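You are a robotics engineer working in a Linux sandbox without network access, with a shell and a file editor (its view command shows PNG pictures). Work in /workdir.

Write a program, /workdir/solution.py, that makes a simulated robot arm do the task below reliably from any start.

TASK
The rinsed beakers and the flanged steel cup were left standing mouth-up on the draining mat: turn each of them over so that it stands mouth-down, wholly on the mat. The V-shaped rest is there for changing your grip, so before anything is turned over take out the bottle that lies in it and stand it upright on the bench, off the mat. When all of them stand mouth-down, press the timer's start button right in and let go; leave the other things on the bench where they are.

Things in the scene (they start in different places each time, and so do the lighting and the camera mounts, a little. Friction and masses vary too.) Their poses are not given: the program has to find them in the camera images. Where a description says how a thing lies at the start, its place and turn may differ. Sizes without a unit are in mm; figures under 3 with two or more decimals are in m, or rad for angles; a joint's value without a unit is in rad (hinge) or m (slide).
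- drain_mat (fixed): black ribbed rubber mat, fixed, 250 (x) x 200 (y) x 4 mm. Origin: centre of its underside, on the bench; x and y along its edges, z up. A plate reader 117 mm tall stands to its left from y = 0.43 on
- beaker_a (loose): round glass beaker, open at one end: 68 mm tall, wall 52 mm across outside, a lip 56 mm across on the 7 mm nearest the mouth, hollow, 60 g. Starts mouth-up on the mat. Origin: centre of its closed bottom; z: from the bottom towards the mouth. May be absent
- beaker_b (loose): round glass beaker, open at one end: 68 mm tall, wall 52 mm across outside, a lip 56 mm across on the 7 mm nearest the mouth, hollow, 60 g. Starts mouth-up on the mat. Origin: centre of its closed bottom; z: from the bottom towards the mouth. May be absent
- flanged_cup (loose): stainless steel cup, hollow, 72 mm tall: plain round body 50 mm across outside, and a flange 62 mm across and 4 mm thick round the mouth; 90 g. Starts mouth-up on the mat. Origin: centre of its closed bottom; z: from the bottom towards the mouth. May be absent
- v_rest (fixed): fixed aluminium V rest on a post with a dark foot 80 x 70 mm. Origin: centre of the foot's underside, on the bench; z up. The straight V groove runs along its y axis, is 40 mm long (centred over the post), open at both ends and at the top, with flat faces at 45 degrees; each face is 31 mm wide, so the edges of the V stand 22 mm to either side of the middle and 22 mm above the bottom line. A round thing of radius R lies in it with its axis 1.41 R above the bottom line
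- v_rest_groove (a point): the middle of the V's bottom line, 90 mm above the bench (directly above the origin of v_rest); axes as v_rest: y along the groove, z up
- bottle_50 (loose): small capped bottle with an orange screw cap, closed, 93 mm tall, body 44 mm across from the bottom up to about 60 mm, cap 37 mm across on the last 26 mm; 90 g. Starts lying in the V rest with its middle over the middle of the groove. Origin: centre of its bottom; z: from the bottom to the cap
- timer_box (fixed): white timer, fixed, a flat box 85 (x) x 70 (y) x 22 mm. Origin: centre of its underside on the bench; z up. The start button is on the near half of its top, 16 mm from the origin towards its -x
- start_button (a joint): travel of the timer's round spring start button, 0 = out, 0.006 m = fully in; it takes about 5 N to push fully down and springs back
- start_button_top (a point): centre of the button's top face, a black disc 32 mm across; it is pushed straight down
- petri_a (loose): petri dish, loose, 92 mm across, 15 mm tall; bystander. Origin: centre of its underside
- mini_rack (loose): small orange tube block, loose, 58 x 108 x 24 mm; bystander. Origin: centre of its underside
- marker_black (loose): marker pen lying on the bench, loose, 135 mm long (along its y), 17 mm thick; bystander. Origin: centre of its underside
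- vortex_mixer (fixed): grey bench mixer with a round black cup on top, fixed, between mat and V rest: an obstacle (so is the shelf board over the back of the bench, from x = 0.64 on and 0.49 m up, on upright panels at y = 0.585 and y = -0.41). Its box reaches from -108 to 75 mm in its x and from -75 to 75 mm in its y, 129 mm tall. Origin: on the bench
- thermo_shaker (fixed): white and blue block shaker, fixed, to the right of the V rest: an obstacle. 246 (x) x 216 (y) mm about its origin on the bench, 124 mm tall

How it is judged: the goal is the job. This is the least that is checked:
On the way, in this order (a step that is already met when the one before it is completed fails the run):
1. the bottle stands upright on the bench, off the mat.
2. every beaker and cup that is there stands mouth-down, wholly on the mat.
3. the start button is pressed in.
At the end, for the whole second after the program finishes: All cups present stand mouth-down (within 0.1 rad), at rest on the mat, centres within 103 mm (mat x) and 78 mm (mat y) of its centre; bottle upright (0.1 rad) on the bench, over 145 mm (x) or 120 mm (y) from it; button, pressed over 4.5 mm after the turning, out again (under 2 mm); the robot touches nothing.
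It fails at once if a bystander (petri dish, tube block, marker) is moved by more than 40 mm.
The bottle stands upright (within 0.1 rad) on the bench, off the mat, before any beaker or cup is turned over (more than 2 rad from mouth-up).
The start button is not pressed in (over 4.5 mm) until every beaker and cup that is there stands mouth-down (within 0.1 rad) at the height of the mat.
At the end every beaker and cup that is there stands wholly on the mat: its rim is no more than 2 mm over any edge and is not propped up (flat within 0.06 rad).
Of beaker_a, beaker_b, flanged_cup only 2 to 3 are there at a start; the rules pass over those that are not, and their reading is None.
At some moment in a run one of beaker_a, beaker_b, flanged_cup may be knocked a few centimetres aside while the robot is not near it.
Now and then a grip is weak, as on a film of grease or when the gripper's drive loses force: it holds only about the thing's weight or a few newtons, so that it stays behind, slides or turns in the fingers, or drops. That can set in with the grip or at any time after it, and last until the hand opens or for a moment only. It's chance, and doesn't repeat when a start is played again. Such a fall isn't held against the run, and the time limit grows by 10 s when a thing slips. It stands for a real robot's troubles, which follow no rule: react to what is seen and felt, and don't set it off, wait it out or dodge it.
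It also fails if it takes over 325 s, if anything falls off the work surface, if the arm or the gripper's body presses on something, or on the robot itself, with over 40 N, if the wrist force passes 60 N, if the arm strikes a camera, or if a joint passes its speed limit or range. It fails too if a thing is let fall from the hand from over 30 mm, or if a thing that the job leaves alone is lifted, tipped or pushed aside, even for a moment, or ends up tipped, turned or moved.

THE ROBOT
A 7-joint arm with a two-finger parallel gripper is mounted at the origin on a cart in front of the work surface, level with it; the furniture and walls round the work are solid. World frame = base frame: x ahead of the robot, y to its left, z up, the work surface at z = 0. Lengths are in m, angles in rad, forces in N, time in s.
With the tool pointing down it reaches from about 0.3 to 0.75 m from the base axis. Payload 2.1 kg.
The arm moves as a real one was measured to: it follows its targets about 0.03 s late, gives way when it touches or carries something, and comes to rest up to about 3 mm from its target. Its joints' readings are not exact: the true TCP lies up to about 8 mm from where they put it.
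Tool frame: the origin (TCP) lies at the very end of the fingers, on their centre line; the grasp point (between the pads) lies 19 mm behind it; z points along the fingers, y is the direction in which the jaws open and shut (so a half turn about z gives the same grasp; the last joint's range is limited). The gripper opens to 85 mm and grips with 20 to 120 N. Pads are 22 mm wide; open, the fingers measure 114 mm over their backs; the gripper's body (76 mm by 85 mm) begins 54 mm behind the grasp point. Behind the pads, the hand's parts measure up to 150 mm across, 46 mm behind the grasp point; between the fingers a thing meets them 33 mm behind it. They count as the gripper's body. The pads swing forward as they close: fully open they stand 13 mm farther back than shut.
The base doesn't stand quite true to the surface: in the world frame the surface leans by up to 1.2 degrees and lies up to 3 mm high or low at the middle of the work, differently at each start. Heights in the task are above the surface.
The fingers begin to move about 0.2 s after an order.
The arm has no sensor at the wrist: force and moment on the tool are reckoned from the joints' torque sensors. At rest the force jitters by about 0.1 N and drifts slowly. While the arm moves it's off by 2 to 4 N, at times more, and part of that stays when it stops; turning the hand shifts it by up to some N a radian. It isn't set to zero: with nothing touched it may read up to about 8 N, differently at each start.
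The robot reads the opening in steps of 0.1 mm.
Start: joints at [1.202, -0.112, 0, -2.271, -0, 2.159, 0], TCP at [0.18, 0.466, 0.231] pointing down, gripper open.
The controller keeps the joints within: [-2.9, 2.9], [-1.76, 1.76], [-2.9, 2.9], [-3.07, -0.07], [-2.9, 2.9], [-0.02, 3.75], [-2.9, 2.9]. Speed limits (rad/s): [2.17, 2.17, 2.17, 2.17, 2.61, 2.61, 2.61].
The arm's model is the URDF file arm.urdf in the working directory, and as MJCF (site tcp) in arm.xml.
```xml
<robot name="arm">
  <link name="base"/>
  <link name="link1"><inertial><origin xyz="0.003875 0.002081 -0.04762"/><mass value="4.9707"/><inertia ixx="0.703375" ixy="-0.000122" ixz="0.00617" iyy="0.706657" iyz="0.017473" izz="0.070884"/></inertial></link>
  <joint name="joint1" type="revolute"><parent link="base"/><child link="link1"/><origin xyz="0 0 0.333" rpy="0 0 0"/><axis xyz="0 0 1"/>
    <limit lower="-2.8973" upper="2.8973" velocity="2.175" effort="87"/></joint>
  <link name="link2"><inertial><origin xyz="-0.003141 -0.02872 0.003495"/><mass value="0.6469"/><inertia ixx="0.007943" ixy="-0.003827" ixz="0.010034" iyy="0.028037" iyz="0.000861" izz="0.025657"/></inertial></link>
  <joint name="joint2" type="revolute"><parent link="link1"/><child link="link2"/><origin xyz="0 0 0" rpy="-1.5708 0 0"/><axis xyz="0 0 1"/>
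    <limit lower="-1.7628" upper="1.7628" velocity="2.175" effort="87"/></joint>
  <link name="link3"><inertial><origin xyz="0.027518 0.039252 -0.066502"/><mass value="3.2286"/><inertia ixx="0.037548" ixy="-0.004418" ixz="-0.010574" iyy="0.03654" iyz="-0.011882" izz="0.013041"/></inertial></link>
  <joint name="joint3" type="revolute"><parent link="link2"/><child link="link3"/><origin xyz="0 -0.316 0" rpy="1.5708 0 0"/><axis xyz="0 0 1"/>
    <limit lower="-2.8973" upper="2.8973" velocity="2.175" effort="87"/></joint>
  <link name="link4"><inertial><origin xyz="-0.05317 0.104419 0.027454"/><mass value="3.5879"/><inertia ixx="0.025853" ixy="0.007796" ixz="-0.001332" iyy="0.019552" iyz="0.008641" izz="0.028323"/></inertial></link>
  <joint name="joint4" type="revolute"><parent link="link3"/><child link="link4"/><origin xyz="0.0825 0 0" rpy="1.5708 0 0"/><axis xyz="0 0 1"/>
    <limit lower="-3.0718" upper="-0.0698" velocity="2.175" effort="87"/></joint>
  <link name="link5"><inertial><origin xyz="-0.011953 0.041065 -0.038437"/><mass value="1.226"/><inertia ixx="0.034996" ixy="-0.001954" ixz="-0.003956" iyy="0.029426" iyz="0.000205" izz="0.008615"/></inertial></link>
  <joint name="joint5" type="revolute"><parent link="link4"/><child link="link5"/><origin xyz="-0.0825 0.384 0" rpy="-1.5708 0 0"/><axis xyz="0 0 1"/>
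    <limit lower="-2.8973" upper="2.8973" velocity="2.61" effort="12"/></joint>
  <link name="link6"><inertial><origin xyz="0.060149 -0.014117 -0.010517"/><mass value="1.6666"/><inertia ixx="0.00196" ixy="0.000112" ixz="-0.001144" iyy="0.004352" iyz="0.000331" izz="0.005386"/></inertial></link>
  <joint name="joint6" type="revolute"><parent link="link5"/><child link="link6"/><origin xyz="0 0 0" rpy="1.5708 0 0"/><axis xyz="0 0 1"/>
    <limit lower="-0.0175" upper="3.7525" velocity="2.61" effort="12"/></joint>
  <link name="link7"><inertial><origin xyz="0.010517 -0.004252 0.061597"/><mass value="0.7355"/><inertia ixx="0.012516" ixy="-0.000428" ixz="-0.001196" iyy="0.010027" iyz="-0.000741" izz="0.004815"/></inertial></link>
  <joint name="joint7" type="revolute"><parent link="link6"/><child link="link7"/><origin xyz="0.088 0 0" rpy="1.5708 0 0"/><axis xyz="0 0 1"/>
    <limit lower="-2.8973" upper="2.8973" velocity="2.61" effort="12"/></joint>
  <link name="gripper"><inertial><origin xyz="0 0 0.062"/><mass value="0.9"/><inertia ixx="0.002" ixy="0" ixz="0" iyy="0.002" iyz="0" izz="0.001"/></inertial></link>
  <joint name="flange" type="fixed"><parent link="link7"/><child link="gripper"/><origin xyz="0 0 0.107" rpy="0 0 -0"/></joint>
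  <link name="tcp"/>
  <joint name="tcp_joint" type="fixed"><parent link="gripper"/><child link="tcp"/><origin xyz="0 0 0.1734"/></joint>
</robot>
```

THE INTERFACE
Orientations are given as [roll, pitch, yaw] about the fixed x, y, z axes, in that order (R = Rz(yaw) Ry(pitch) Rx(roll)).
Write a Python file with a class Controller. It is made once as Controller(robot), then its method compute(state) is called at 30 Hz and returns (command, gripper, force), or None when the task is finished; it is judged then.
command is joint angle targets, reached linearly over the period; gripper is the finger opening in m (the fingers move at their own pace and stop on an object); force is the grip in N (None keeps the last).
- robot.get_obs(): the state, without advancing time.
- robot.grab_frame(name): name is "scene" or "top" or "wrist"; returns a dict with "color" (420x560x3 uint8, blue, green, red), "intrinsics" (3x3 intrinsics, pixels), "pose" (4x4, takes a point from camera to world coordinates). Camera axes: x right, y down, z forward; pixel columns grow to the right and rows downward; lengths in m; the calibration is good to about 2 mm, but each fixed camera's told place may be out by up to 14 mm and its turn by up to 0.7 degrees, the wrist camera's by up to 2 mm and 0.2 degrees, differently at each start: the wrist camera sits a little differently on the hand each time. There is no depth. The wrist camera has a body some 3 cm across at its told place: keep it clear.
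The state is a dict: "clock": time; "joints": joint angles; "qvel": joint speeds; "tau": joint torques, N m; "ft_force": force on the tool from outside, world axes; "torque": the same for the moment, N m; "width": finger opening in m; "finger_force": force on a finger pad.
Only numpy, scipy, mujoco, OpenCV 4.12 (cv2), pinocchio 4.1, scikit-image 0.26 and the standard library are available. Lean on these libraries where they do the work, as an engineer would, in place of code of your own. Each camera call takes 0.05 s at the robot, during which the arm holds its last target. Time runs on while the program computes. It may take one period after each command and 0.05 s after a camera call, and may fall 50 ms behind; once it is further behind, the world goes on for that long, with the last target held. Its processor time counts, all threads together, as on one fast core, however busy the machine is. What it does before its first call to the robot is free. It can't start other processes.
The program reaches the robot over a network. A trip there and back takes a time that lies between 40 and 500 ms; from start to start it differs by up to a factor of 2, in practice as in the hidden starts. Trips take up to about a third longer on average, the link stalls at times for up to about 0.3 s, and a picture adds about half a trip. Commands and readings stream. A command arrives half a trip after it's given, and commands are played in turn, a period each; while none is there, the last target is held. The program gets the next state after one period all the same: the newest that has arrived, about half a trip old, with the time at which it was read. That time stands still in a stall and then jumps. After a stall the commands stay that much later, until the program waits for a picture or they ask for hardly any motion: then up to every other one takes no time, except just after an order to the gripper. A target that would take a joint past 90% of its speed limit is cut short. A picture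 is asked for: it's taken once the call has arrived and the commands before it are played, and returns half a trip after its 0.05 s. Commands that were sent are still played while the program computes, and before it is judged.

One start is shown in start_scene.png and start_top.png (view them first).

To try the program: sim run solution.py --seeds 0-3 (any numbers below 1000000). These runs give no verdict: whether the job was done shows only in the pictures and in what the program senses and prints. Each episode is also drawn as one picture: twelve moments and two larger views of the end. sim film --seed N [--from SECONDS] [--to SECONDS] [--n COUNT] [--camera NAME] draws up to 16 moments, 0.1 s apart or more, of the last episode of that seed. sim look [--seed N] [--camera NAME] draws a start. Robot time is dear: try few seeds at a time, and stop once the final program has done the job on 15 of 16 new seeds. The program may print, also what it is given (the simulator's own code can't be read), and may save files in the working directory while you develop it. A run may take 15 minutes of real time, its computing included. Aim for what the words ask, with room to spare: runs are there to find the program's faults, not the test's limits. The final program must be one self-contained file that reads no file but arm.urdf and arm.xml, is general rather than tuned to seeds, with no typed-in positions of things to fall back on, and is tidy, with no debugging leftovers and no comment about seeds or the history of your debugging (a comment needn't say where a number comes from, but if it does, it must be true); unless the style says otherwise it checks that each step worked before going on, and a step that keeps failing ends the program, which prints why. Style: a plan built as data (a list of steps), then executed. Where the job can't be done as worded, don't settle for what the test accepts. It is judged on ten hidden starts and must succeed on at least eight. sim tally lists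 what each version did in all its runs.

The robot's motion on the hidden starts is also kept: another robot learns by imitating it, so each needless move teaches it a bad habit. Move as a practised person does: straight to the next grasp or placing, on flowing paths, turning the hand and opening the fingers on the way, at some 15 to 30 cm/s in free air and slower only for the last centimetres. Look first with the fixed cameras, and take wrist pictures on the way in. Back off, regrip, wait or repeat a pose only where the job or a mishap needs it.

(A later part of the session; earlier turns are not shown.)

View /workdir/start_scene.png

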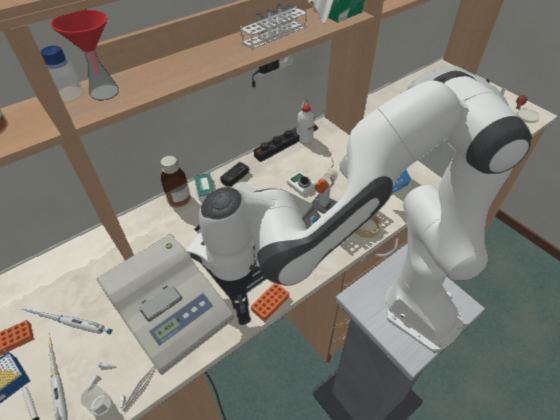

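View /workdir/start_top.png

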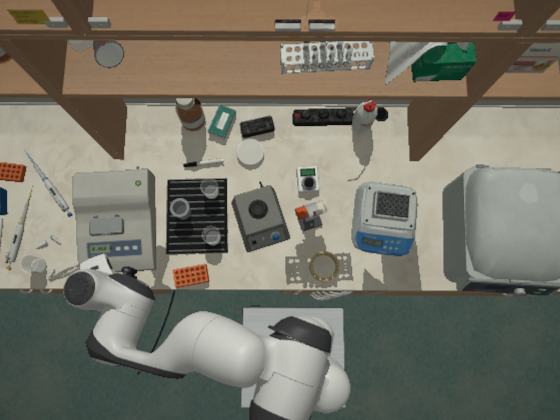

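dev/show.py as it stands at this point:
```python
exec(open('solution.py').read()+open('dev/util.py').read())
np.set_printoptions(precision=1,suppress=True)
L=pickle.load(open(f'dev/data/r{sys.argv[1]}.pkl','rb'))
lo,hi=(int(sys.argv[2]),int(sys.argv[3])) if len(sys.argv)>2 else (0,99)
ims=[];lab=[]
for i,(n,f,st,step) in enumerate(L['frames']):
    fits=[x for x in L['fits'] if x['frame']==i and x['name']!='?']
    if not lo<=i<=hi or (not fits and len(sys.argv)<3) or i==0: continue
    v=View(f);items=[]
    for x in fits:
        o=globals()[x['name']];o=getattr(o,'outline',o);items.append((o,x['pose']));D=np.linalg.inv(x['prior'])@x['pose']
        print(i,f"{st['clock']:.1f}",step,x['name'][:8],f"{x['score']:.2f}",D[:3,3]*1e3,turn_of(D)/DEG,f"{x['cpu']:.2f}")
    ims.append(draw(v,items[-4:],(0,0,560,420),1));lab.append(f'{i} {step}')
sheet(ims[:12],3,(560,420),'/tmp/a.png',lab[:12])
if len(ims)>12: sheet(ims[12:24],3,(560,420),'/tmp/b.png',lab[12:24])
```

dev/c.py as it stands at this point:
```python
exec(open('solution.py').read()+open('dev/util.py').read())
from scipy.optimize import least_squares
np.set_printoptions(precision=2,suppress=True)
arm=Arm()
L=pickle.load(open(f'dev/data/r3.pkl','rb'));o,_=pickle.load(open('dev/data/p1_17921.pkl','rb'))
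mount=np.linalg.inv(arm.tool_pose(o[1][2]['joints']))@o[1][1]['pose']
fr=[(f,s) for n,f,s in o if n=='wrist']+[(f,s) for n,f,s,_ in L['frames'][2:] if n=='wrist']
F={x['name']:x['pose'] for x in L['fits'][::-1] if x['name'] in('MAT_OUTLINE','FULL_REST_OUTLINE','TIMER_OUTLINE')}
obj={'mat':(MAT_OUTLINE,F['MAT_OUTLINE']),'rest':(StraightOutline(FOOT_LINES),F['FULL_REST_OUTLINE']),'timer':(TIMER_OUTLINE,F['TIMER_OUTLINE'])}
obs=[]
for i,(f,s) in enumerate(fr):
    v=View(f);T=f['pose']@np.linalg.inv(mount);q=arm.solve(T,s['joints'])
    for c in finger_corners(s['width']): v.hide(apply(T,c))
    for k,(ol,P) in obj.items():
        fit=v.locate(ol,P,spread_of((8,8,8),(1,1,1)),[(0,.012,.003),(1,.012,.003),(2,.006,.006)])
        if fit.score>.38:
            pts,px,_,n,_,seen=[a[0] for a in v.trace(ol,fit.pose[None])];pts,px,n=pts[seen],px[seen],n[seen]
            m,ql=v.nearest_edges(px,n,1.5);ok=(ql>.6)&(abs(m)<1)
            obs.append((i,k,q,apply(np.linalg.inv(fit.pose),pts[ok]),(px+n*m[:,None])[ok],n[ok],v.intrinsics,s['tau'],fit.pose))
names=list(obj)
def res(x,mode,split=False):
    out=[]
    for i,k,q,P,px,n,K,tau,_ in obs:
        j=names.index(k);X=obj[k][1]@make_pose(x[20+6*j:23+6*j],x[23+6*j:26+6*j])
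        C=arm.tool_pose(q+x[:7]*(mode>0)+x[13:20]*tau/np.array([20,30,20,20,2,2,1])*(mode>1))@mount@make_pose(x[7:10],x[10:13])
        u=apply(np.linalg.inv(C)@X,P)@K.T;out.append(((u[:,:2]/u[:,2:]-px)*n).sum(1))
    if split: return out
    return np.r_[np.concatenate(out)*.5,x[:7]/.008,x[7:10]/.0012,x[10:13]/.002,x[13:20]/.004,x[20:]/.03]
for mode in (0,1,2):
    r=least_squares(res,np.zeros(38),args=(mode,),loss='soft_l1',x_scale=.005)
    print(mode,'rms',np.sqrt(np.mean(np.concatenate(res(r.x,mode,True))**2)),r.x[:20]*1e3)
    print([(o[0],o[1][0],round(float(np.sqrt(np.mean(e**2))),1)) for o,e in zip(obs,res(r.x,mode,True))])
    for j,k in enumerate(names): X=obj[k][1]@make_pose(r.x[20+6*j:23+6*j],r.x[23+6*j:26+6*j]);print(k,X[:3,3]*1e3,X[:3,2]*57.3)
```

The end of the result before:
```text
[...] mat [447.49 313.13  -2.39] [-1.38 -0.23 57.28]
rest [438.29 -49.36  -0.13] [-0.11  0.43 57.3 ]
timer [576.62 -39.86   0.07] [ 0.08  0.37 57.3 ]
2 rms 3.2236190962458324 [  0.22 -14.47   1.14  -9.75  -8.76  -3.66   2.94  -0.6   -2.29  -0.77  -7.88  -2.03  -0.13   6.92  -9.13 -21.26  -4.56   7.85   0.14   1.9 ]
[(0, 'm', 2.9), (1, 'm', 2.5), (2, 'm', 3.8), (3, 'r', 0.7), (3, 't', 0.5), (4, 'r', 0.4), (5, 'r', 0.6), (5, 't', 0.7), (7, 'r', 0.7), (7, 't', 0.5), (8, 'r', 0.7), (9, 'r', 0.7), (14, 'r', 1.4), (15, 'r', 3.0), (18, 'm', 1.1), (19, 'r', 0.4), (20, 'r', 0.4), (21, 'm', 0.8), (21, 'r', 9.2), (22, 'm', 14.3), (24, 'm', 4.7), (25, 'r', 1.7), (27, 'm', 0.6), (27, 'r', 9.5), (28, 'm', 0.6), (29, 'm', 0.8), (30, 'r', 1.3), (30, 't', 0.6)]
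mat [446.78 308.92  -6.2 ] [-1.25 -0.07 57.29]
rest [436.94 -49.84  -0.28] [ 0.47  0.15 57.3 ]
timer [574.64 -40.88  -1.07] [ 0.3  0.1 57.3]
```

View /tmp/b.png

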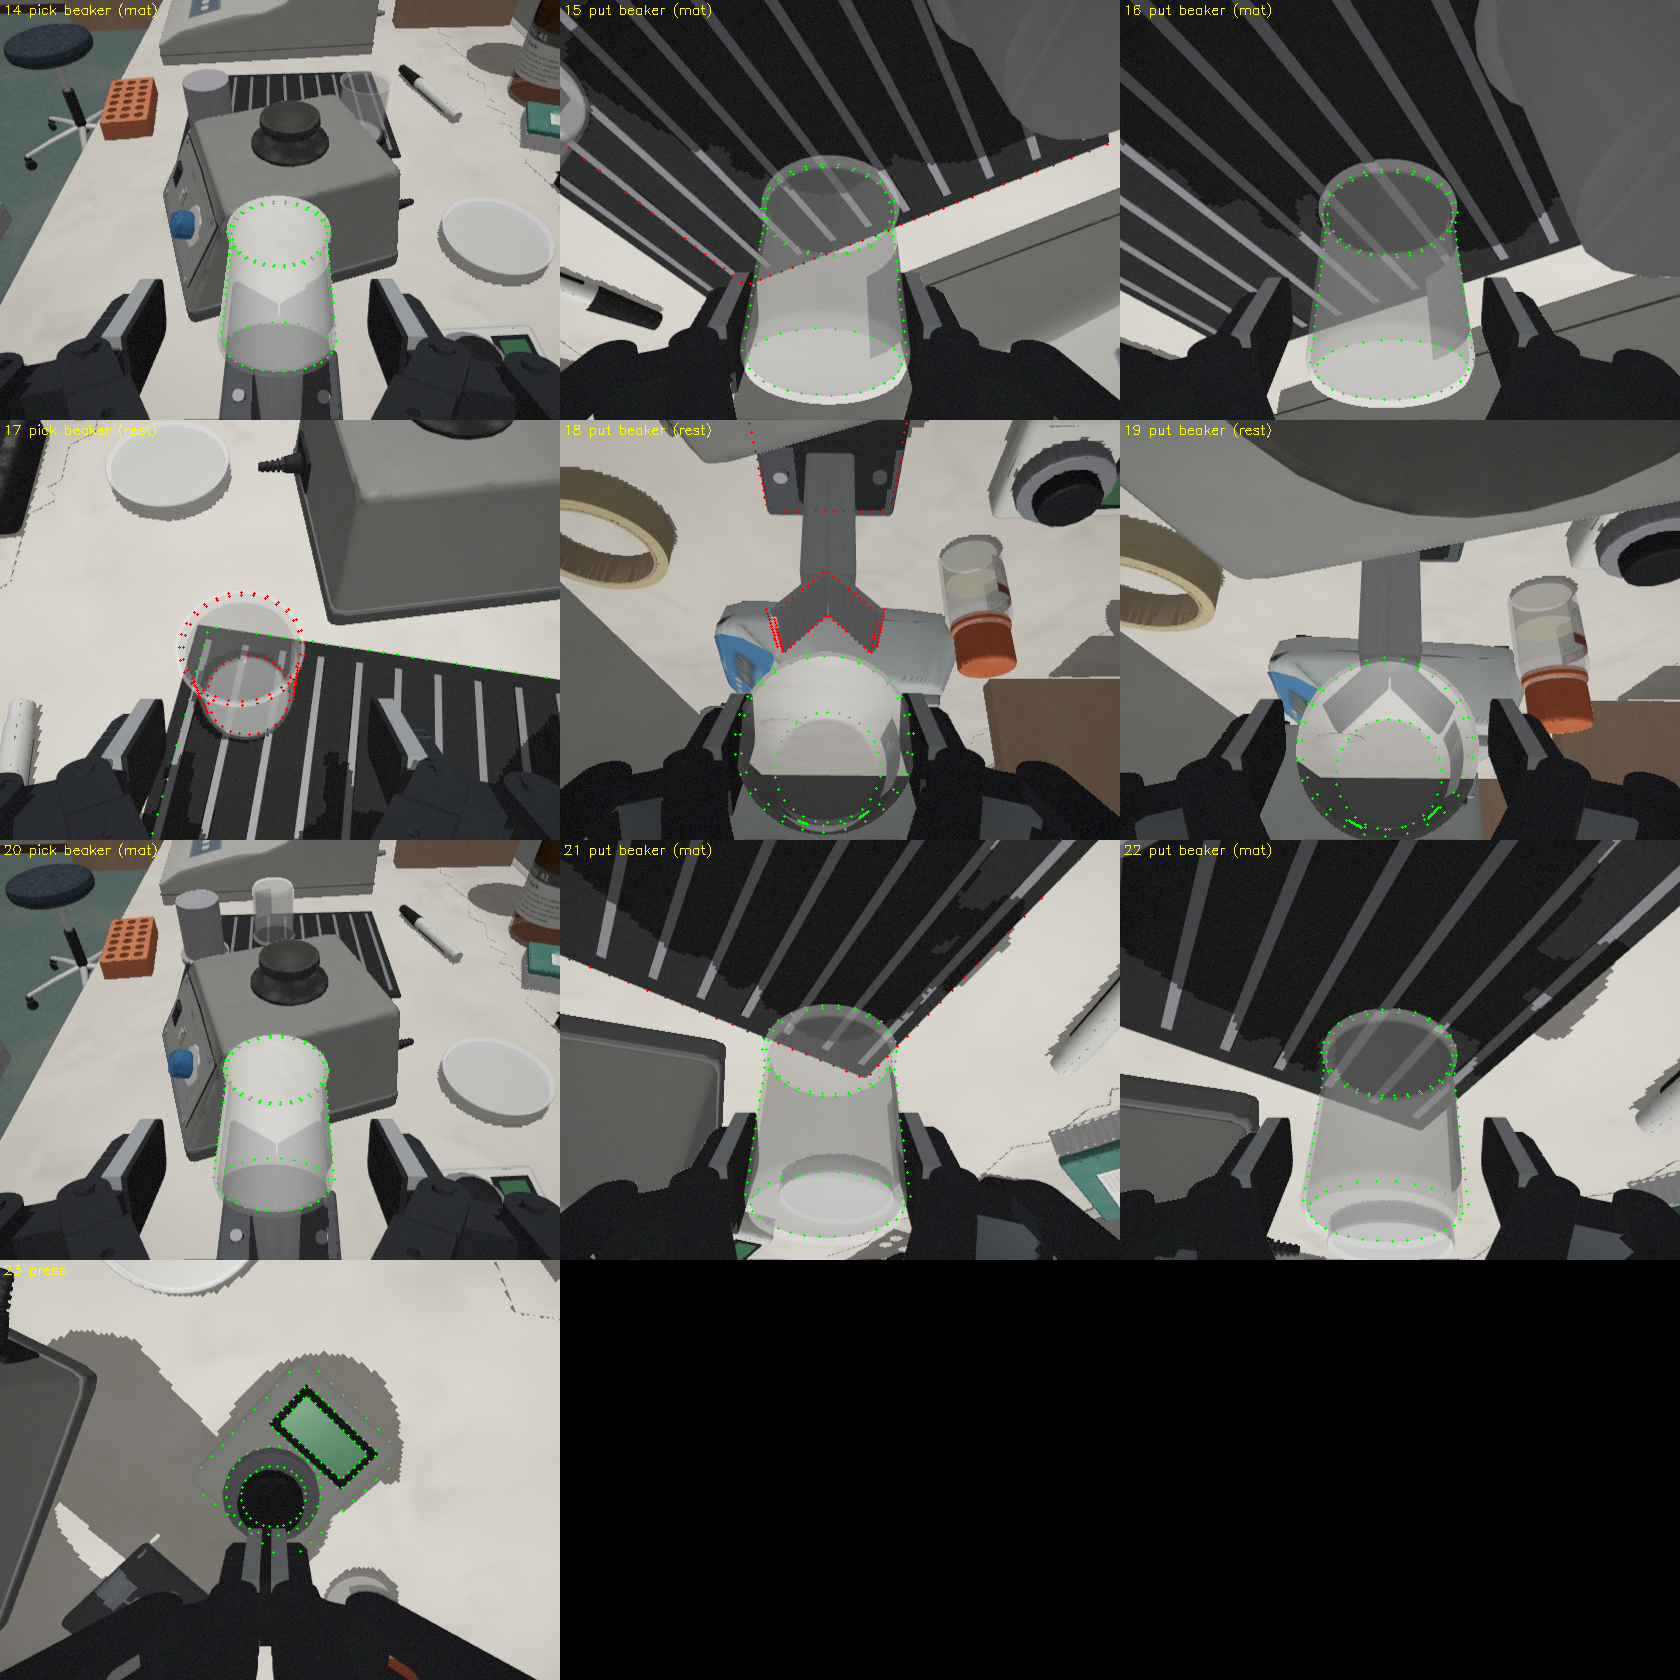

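```bash
cd /workdir; sed -i "s/if fit.score>.38:/if fit.score>.38 and (i,k[0]) not in ((21,'r'),(22,'m'),(27,'r'),(24,'m')):/" dev/c.py; cat >> dev/c.py <<'E'
v=View(o[1][1]);P=obs[0][-1];im=rect(v,P,4,130,4,10)
v=View(L['frames'][18][1]);P=[x for x in L['fits'] if x['frame']==18][-1]['pose']
cv2.imwrite('/tmp/a.png',np.hstack([im,cv2.resize(draw(v,[(REST_OUTLINE,P)],(190,0,350,260),4),(640,1040))]))
E
OMP_NUM_THREADS=1 python3 dev/c.py
```

View /tmp/a.png

```text
0 rms 1.844546981213314 [ 0.    0.    0.    0.    0.    0.    0.    0.51 -3.28  4.64 -2.67 -7.7   5.9  -0.   -0.    0.    0.    0.    0.   -0.  ]
[(0, 'm', 3.9), (1, 'm', 1.7), (2, 'm', 3.1), (3, 'r', 1.2), (3, 't', 1.6), (4, 'r', 1.4), (5, 'r', 1.4), (5, 't', 1.1), (7, 'r', 1.2), (7, 't', 1.0), (8, 'r', 1.6), (9, 'r', 0.6), (14, 'r', 1.1), (15, 'r', 3.0), (18, 'm', 1.3), (19, 'r', 1.4), (20, 'r', 2.6), (21, 'm', 2.7), (25, 'r', 3.1), (27, 'm', 2.7), (28, 'm', 1.5), (29, 'm', 1.9), (30, 'r', 1.3), (30, 't', 0.7)]
mat [453.31 317.23  -7.92] [-1.98  0.63 57.26]
rest [443.76 -50.85  -7.17] [ 1.23  1.07 57.28]
timer [583.83 -42.56  -4.55] [-1.17  1.98 57.25]
1 rms 1.3174366881423984 [ -0.1   -0.52   4.86  -3.4   -5.25 -12.04   5.06  -1.35  -0.88   0.34  -1.74   2.47   1.08   0.     0.    -0.     0.     0.    -0.     0.  ]
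[(0, 'm', 4.2), (1, 'm', 3.2), (2, 'm', 3.8), (3, 'r', 0.7), (3, 't', 0.6), (4, 'r', 0.5), (5, 'r', 0.4), (5, 't', 0.7), (7, 'r', 1.0), (7, 't', 0.5), (8, 'r', 0.7), (9, 'r', 0.3), (14, 'r', 0.9), (15, 'r', 0.2), (18, 'm', 0.5), (19, 'r', 0.3), (20, 'r', 0.5), (21, 'm', 0.8), (25, 'r', 0.5), (27, 'm', 0.7), (28, 'm', 0.2), (29, 'm', 0.5), (30, 'r', 0.6), (30, 't', 0.6)]
mat [448.24 313.79  -2.49] [-1.38 -0.38 57.28]
rest [438.83 -49.79  -1.22] [-0.27  0.88 57.29]
timer [577.32 -39.92  -0.7 ] [-0.04  0.33 57.3 ]
2 rms 1.2333786773821824 [-0.17 -6.57  3.71 -3.93 -6.86 -9.65  3.9  -0.77 -1.21  0.56 -2.96  0.14  0.43  0.03 -5.19 -5.8  -1.62  2.82 -0.34  0.89]
[(0, 'm', 3.8), (1, 'm', 2.8), (2, 'm', 3.8), (3, 'r', 0.6), (3, 't', 0.6), (4, 'r', 0.3), (5, 'r', 0.3), (5, 't', 0.6), (7, 'r', 0.8), (7, 't', 0.6), (8, 'r', 0.6), (9, 'r', 0.2), (14, 'r', 1.0), (15, 'r', 0.5), (18, 'm', 0.4), (19, 'r', 0.3), (20, 'r', 0.4), (21, 'm', 0.7), (25, 'r', 0.6), (27, 'm', 0.7), (28, 'm', 0.2), (29, 'm', 0.4), (30, 'r', 0.6), (30, 't', 0.6)]
mat [448.13 312.51  -3.91] [-1.32 -0.18 57.28]
rest [438.79 -50.25  -1.15] [-0.13  1.09 57.29]
timer [576.77 -40.28  -0.63] [ 0.14  0.05 57.3 ]
```

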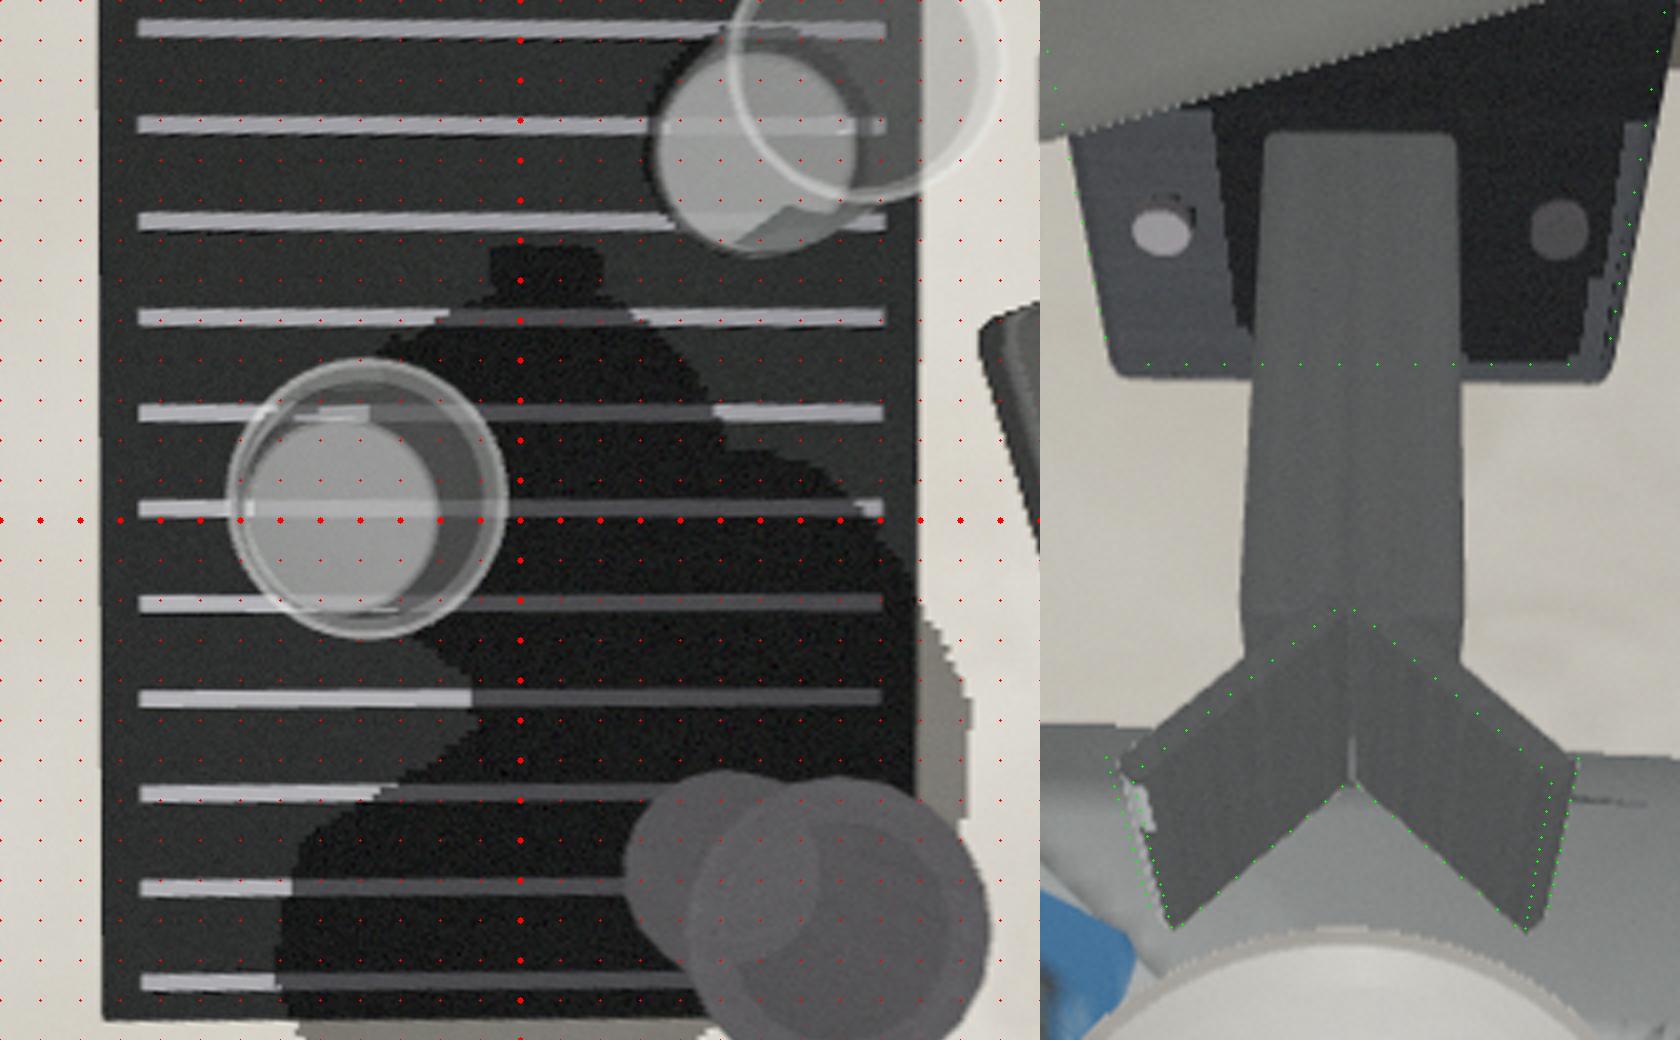

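```bash
cd /workdir; cat > dev/c.py <<'E'
exec(open('solution.py').read()+open('dev/util.py').read())
np.set_printoptions(precision=2,suppress=True)
arm=Arm()
L=pickle.load(open(f'dev/data/r3.pkl','rb'))
print(np.array([(np.linalg.inv(arm.tool_pose(s['joints']))@f['pose'])[:3,3]*1e3 for n,f,s,_ in L['frames'][1:]]).T)
ims=[]
for i in (11,17,12,13,14,15,16,18,21):
    x=[x for x in L['fits'] if x['frame']==i and x['name']=='BEAKER'][0];v=View(L['frames'][i][1])
    O=RoundOutline(.068,[(67.3, 28, "all"), (61,26,'all'),(2, 24, "all")],[(4,60,26)],60,.002)
    ims.append(draw(v,[(O,x['pose'])],k=3,pad=12))
sheet(ims,5,(340,560))
T=np.array([t[0]['clock'] for t in L['ticks']]);k=np.searchsorted(T,12.0)
for st,q,w in L['ticks'][k:k+45:2]: print(f"{st['clock']:.2f} {w*1e3:.0f} {st['width']*1e3:.1f} {st['finger_force']:.1f}",st['ft_force'],end=' | ')
E
OMP_NUM_THREADS=1 python3 dev/c.py
```

View /tmp/a.png

```text
[[ -74.76  -74.96  -75.95  -74.76  -78.04  -73.93  -74.76  -77.53  -72.63  -74.86  -75.05  -73.24  -74.76  -71.54  -76.59  -74.76  -68.42  -74.69
   -74.75  -71.48  -74.79  -74.87  -70.85]
 [  -3.31   -2.88   -2.84   -3.32   -1.72   -3.13   -3.32   -5.03   -4.9    -3.33   -3.56   -3.94   -3.32   -0.94   -4.29   -3.31   -6.29   -3.33
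    -3.32   -1.39   -3.54   -3.08   -6.41]
 [-142.46 -141.   -141.34 -142.46 -142.4  -140.1  -142.46 -142.26 -139.72 -142.64 -141.79 -141.24 -142.46 -143.82 -140.37 -142.46 -140.8  -142.34
  -142.45 -142.7  -140.31 -142.29 -139.52]]
12.02 77 77.1 0.0 [-1.54 -0.66  1.83] | 12.08 77 77.1 0.0 [ 0.4  -3.43 -0.46] | 12.15 77 77.1 0.0 [ 1.17 -3.27 -2.22] | 12.22 0 77.1 0.0 [ 0.75 -2.5  -0.95] | 12.29 0 77.1 0.0 [ 0.91 -1.83  0.47] | 12.36 0 77.1 0.0 [ 0.43 -2.02  0.87] | 12.42 0 77.1 0.0 [ 0.45 -2.5   0.86] | 12.48 0 77.1 0.0 [ 0.3  -2.2   0.45] | 12.56 0 71.3 0.0 [ 0.17 -2.09  0.62] | 12.62 0 62.0 28.0 [-9.65 -0.15 19.  ] | 12.69 0 61.4 38.0 [-0.3  -2.28 -0.28] | 12.75 0 61.4 38.2 [-1.15 -2.81  2.72] | 12.82 0 61.4 38.3 [-1.06 -2.4   2.9 ] | 12.89 0 61.4 38.3 [-1.21 -2.63  2.86] | 12.94 0 61.4 38.2 [-0.86 -2.56  1.96] | 12.99 0 61.4 38.0 [-0.19 -2.14 -1.16] | 13.09 0 61.4 38.1 [-0.38 -1.56 -2.77] | 13.16 0 61.4 38.1 [-0.42 -1.97 -2.88] | 13.22 0 61.4 38.1 [ 0.78 -2.44 -1.99] | 13.28 0 61.4 38.1 [-0.08 -2.28 -1.59] | 13.33 0 61.4 38.1 [-0.77 -0.36 -1.92] | 13.42 0 61.4 38.1 [ 0.12 -1.52 -0.27] | 13.48 0 61.4 38.1 [ 0.71 -1.19  1.04] |
```

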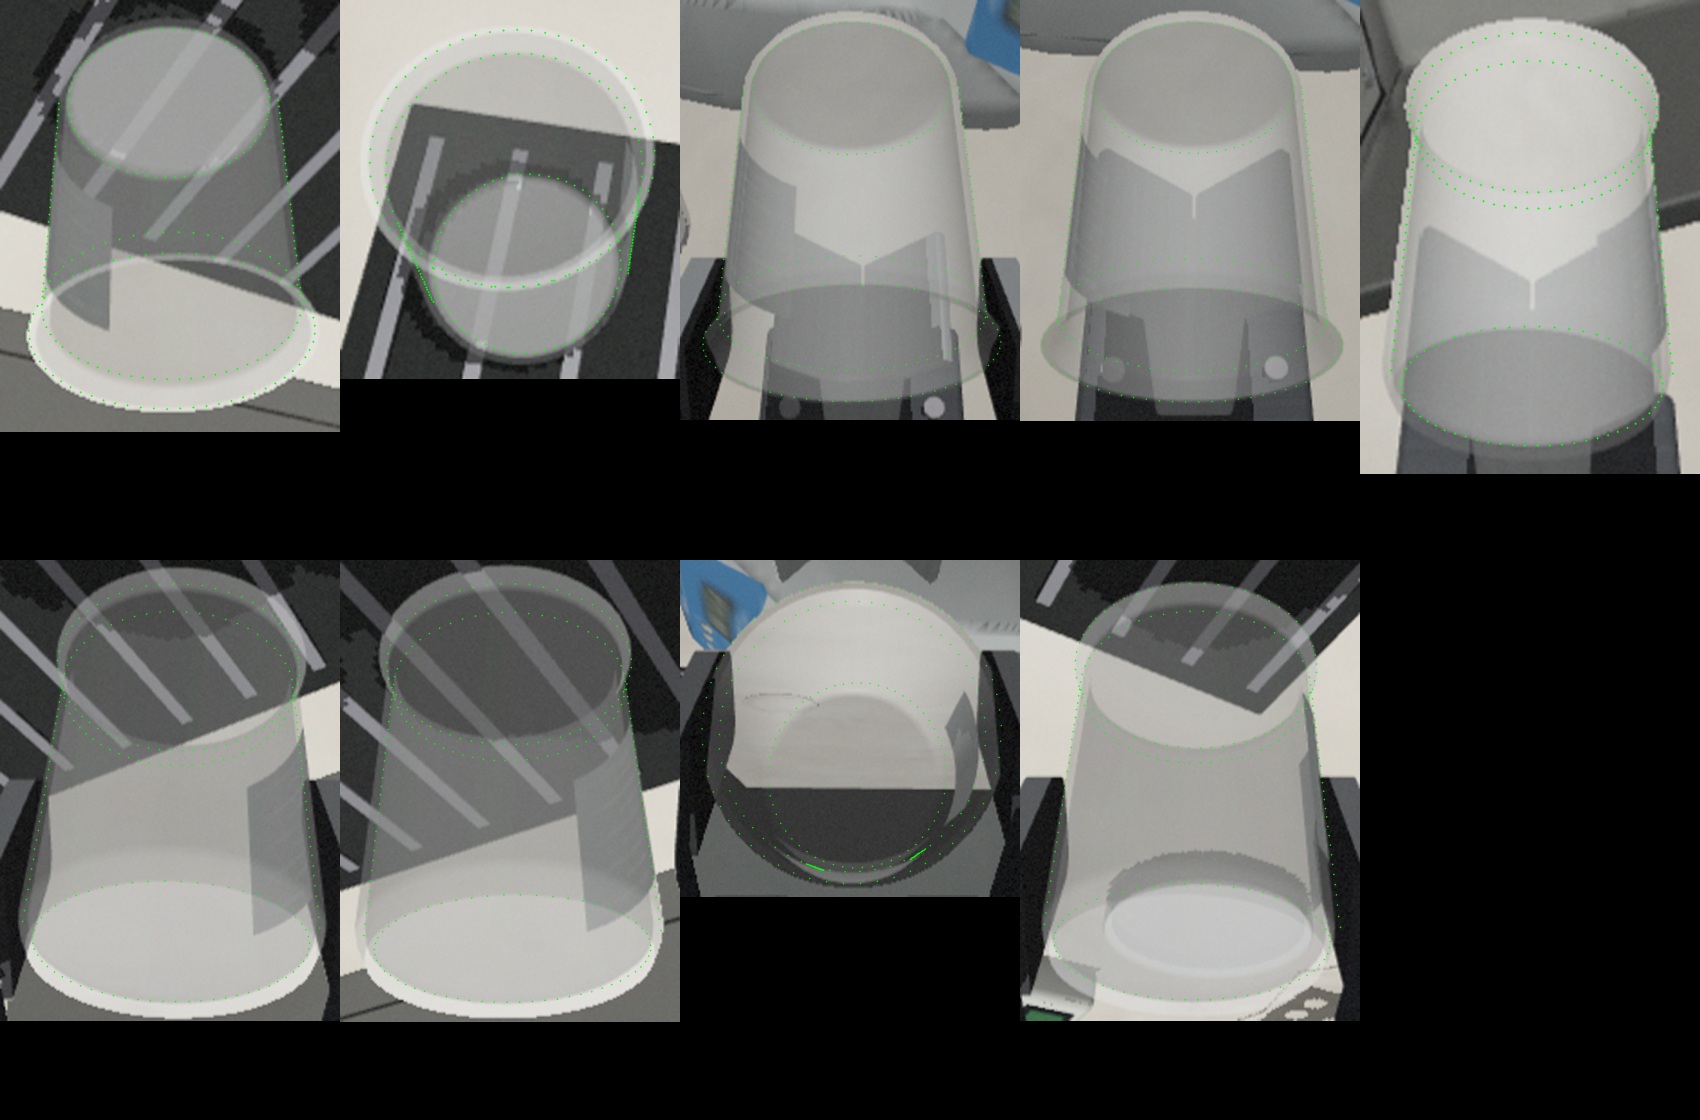

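```bash
cd /workdir; cat > dev/c.py <<'E'
exec(open('solution.py').read()+open('dev/util.py').read())
L=pickle.load(open(f'dev/data/r3.pkl','rb'))
O=RoundOutline(.068,[(67.3, 28, "all"),(1,25.6,'bottom'),(2, 24, "all")],[(4,60,26)],40,.003)
rows=[]
for i in (11,17,13,14,20,15,21):
    x=[x for x in L['fits'] if x['frame']==i and x['name']=='BEAKER'][0];v=View(L['frames'][i][1]);v.open=np.unpackbits(x['open']).reshape(420,560)
    fit=v.locate(O,x['prior'],x['spread'],x['search'],blur=2,tries=10);P=fit.pose;print(i,fit.score,(np.linalg.inv(x['pose'])@P)[:3,3]*1e3)
    a=P[:3,2];e=v.eye-P[:3,3];n=unit(e-a*(e@a));s=np.cross(a,n);col=[]
    for hs in (np.arange(72,56,-.125),np.arange(8,-4,-.125)):
      ims=[]
      for angs in (np.linspace(-1.3,1.3,24),np.pi+np.linspace(-1.3,1.3,24)):
        H,R,A=np.meshgrid(hs,np.arange(20,32,.125),angs,indexing='ij')
        X=P[:3,3]+(a*(H[...,None]-34)+R[...,None]*(n*np.cos(A)[...,None]+s*np.sin(A)[...,None]))*1e-3
        uv=v.project(X).astype('f').reshape(len(hs),-1,2);E=cv2.remap(v.tensor[...,2].copy(),uv,None,cv2.INTER_LINEAR).reshape(H.shape)
        im=cv2.applyColorMap(np.uint8(np.clip(np.mean(np.log1p(E/2),-1)*70,0,255)),cv2.COLORMAP_INFERNO)
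        for hh in range(0,len(hs),16):
            for rr in range(0,96,16): im[hh,rr]=(0,255,0)
        ims.append(im)
      col.append(np.hstack(ims))
    rows.append(np.vstack(col))
rows.append(rows[0]*0)
cv2.imwrite('/tmp/a.png',cv2.resize(np.vstack([np.hstack(rows[:4]),np.hstack(rows[4:])]),None,fx=2,fy=2))
E
OMP_NUM_THREADS=1 python3 dev/c.py
```

View /tmp/a.png

```text
11 0.6545469821434282 [-0.3157  0.5264 -0.8937]
17 0.5662426017972142 [0.365 0.918 0.084]
13 0.5948970097129719 [-0.4002 -0.026  -0.4255]
14 0.446329074502807 [ 5.2365 -0.6986 -2.3231]
20 0.42437538712365397 [-0.0638  0.0265  0.0597]
15 0.37663189709147266 [-3.8568 -0.4892 -1.6722]
21 0.41173717165477824 [-0.2575 -0.0315 -0.208 ]
```

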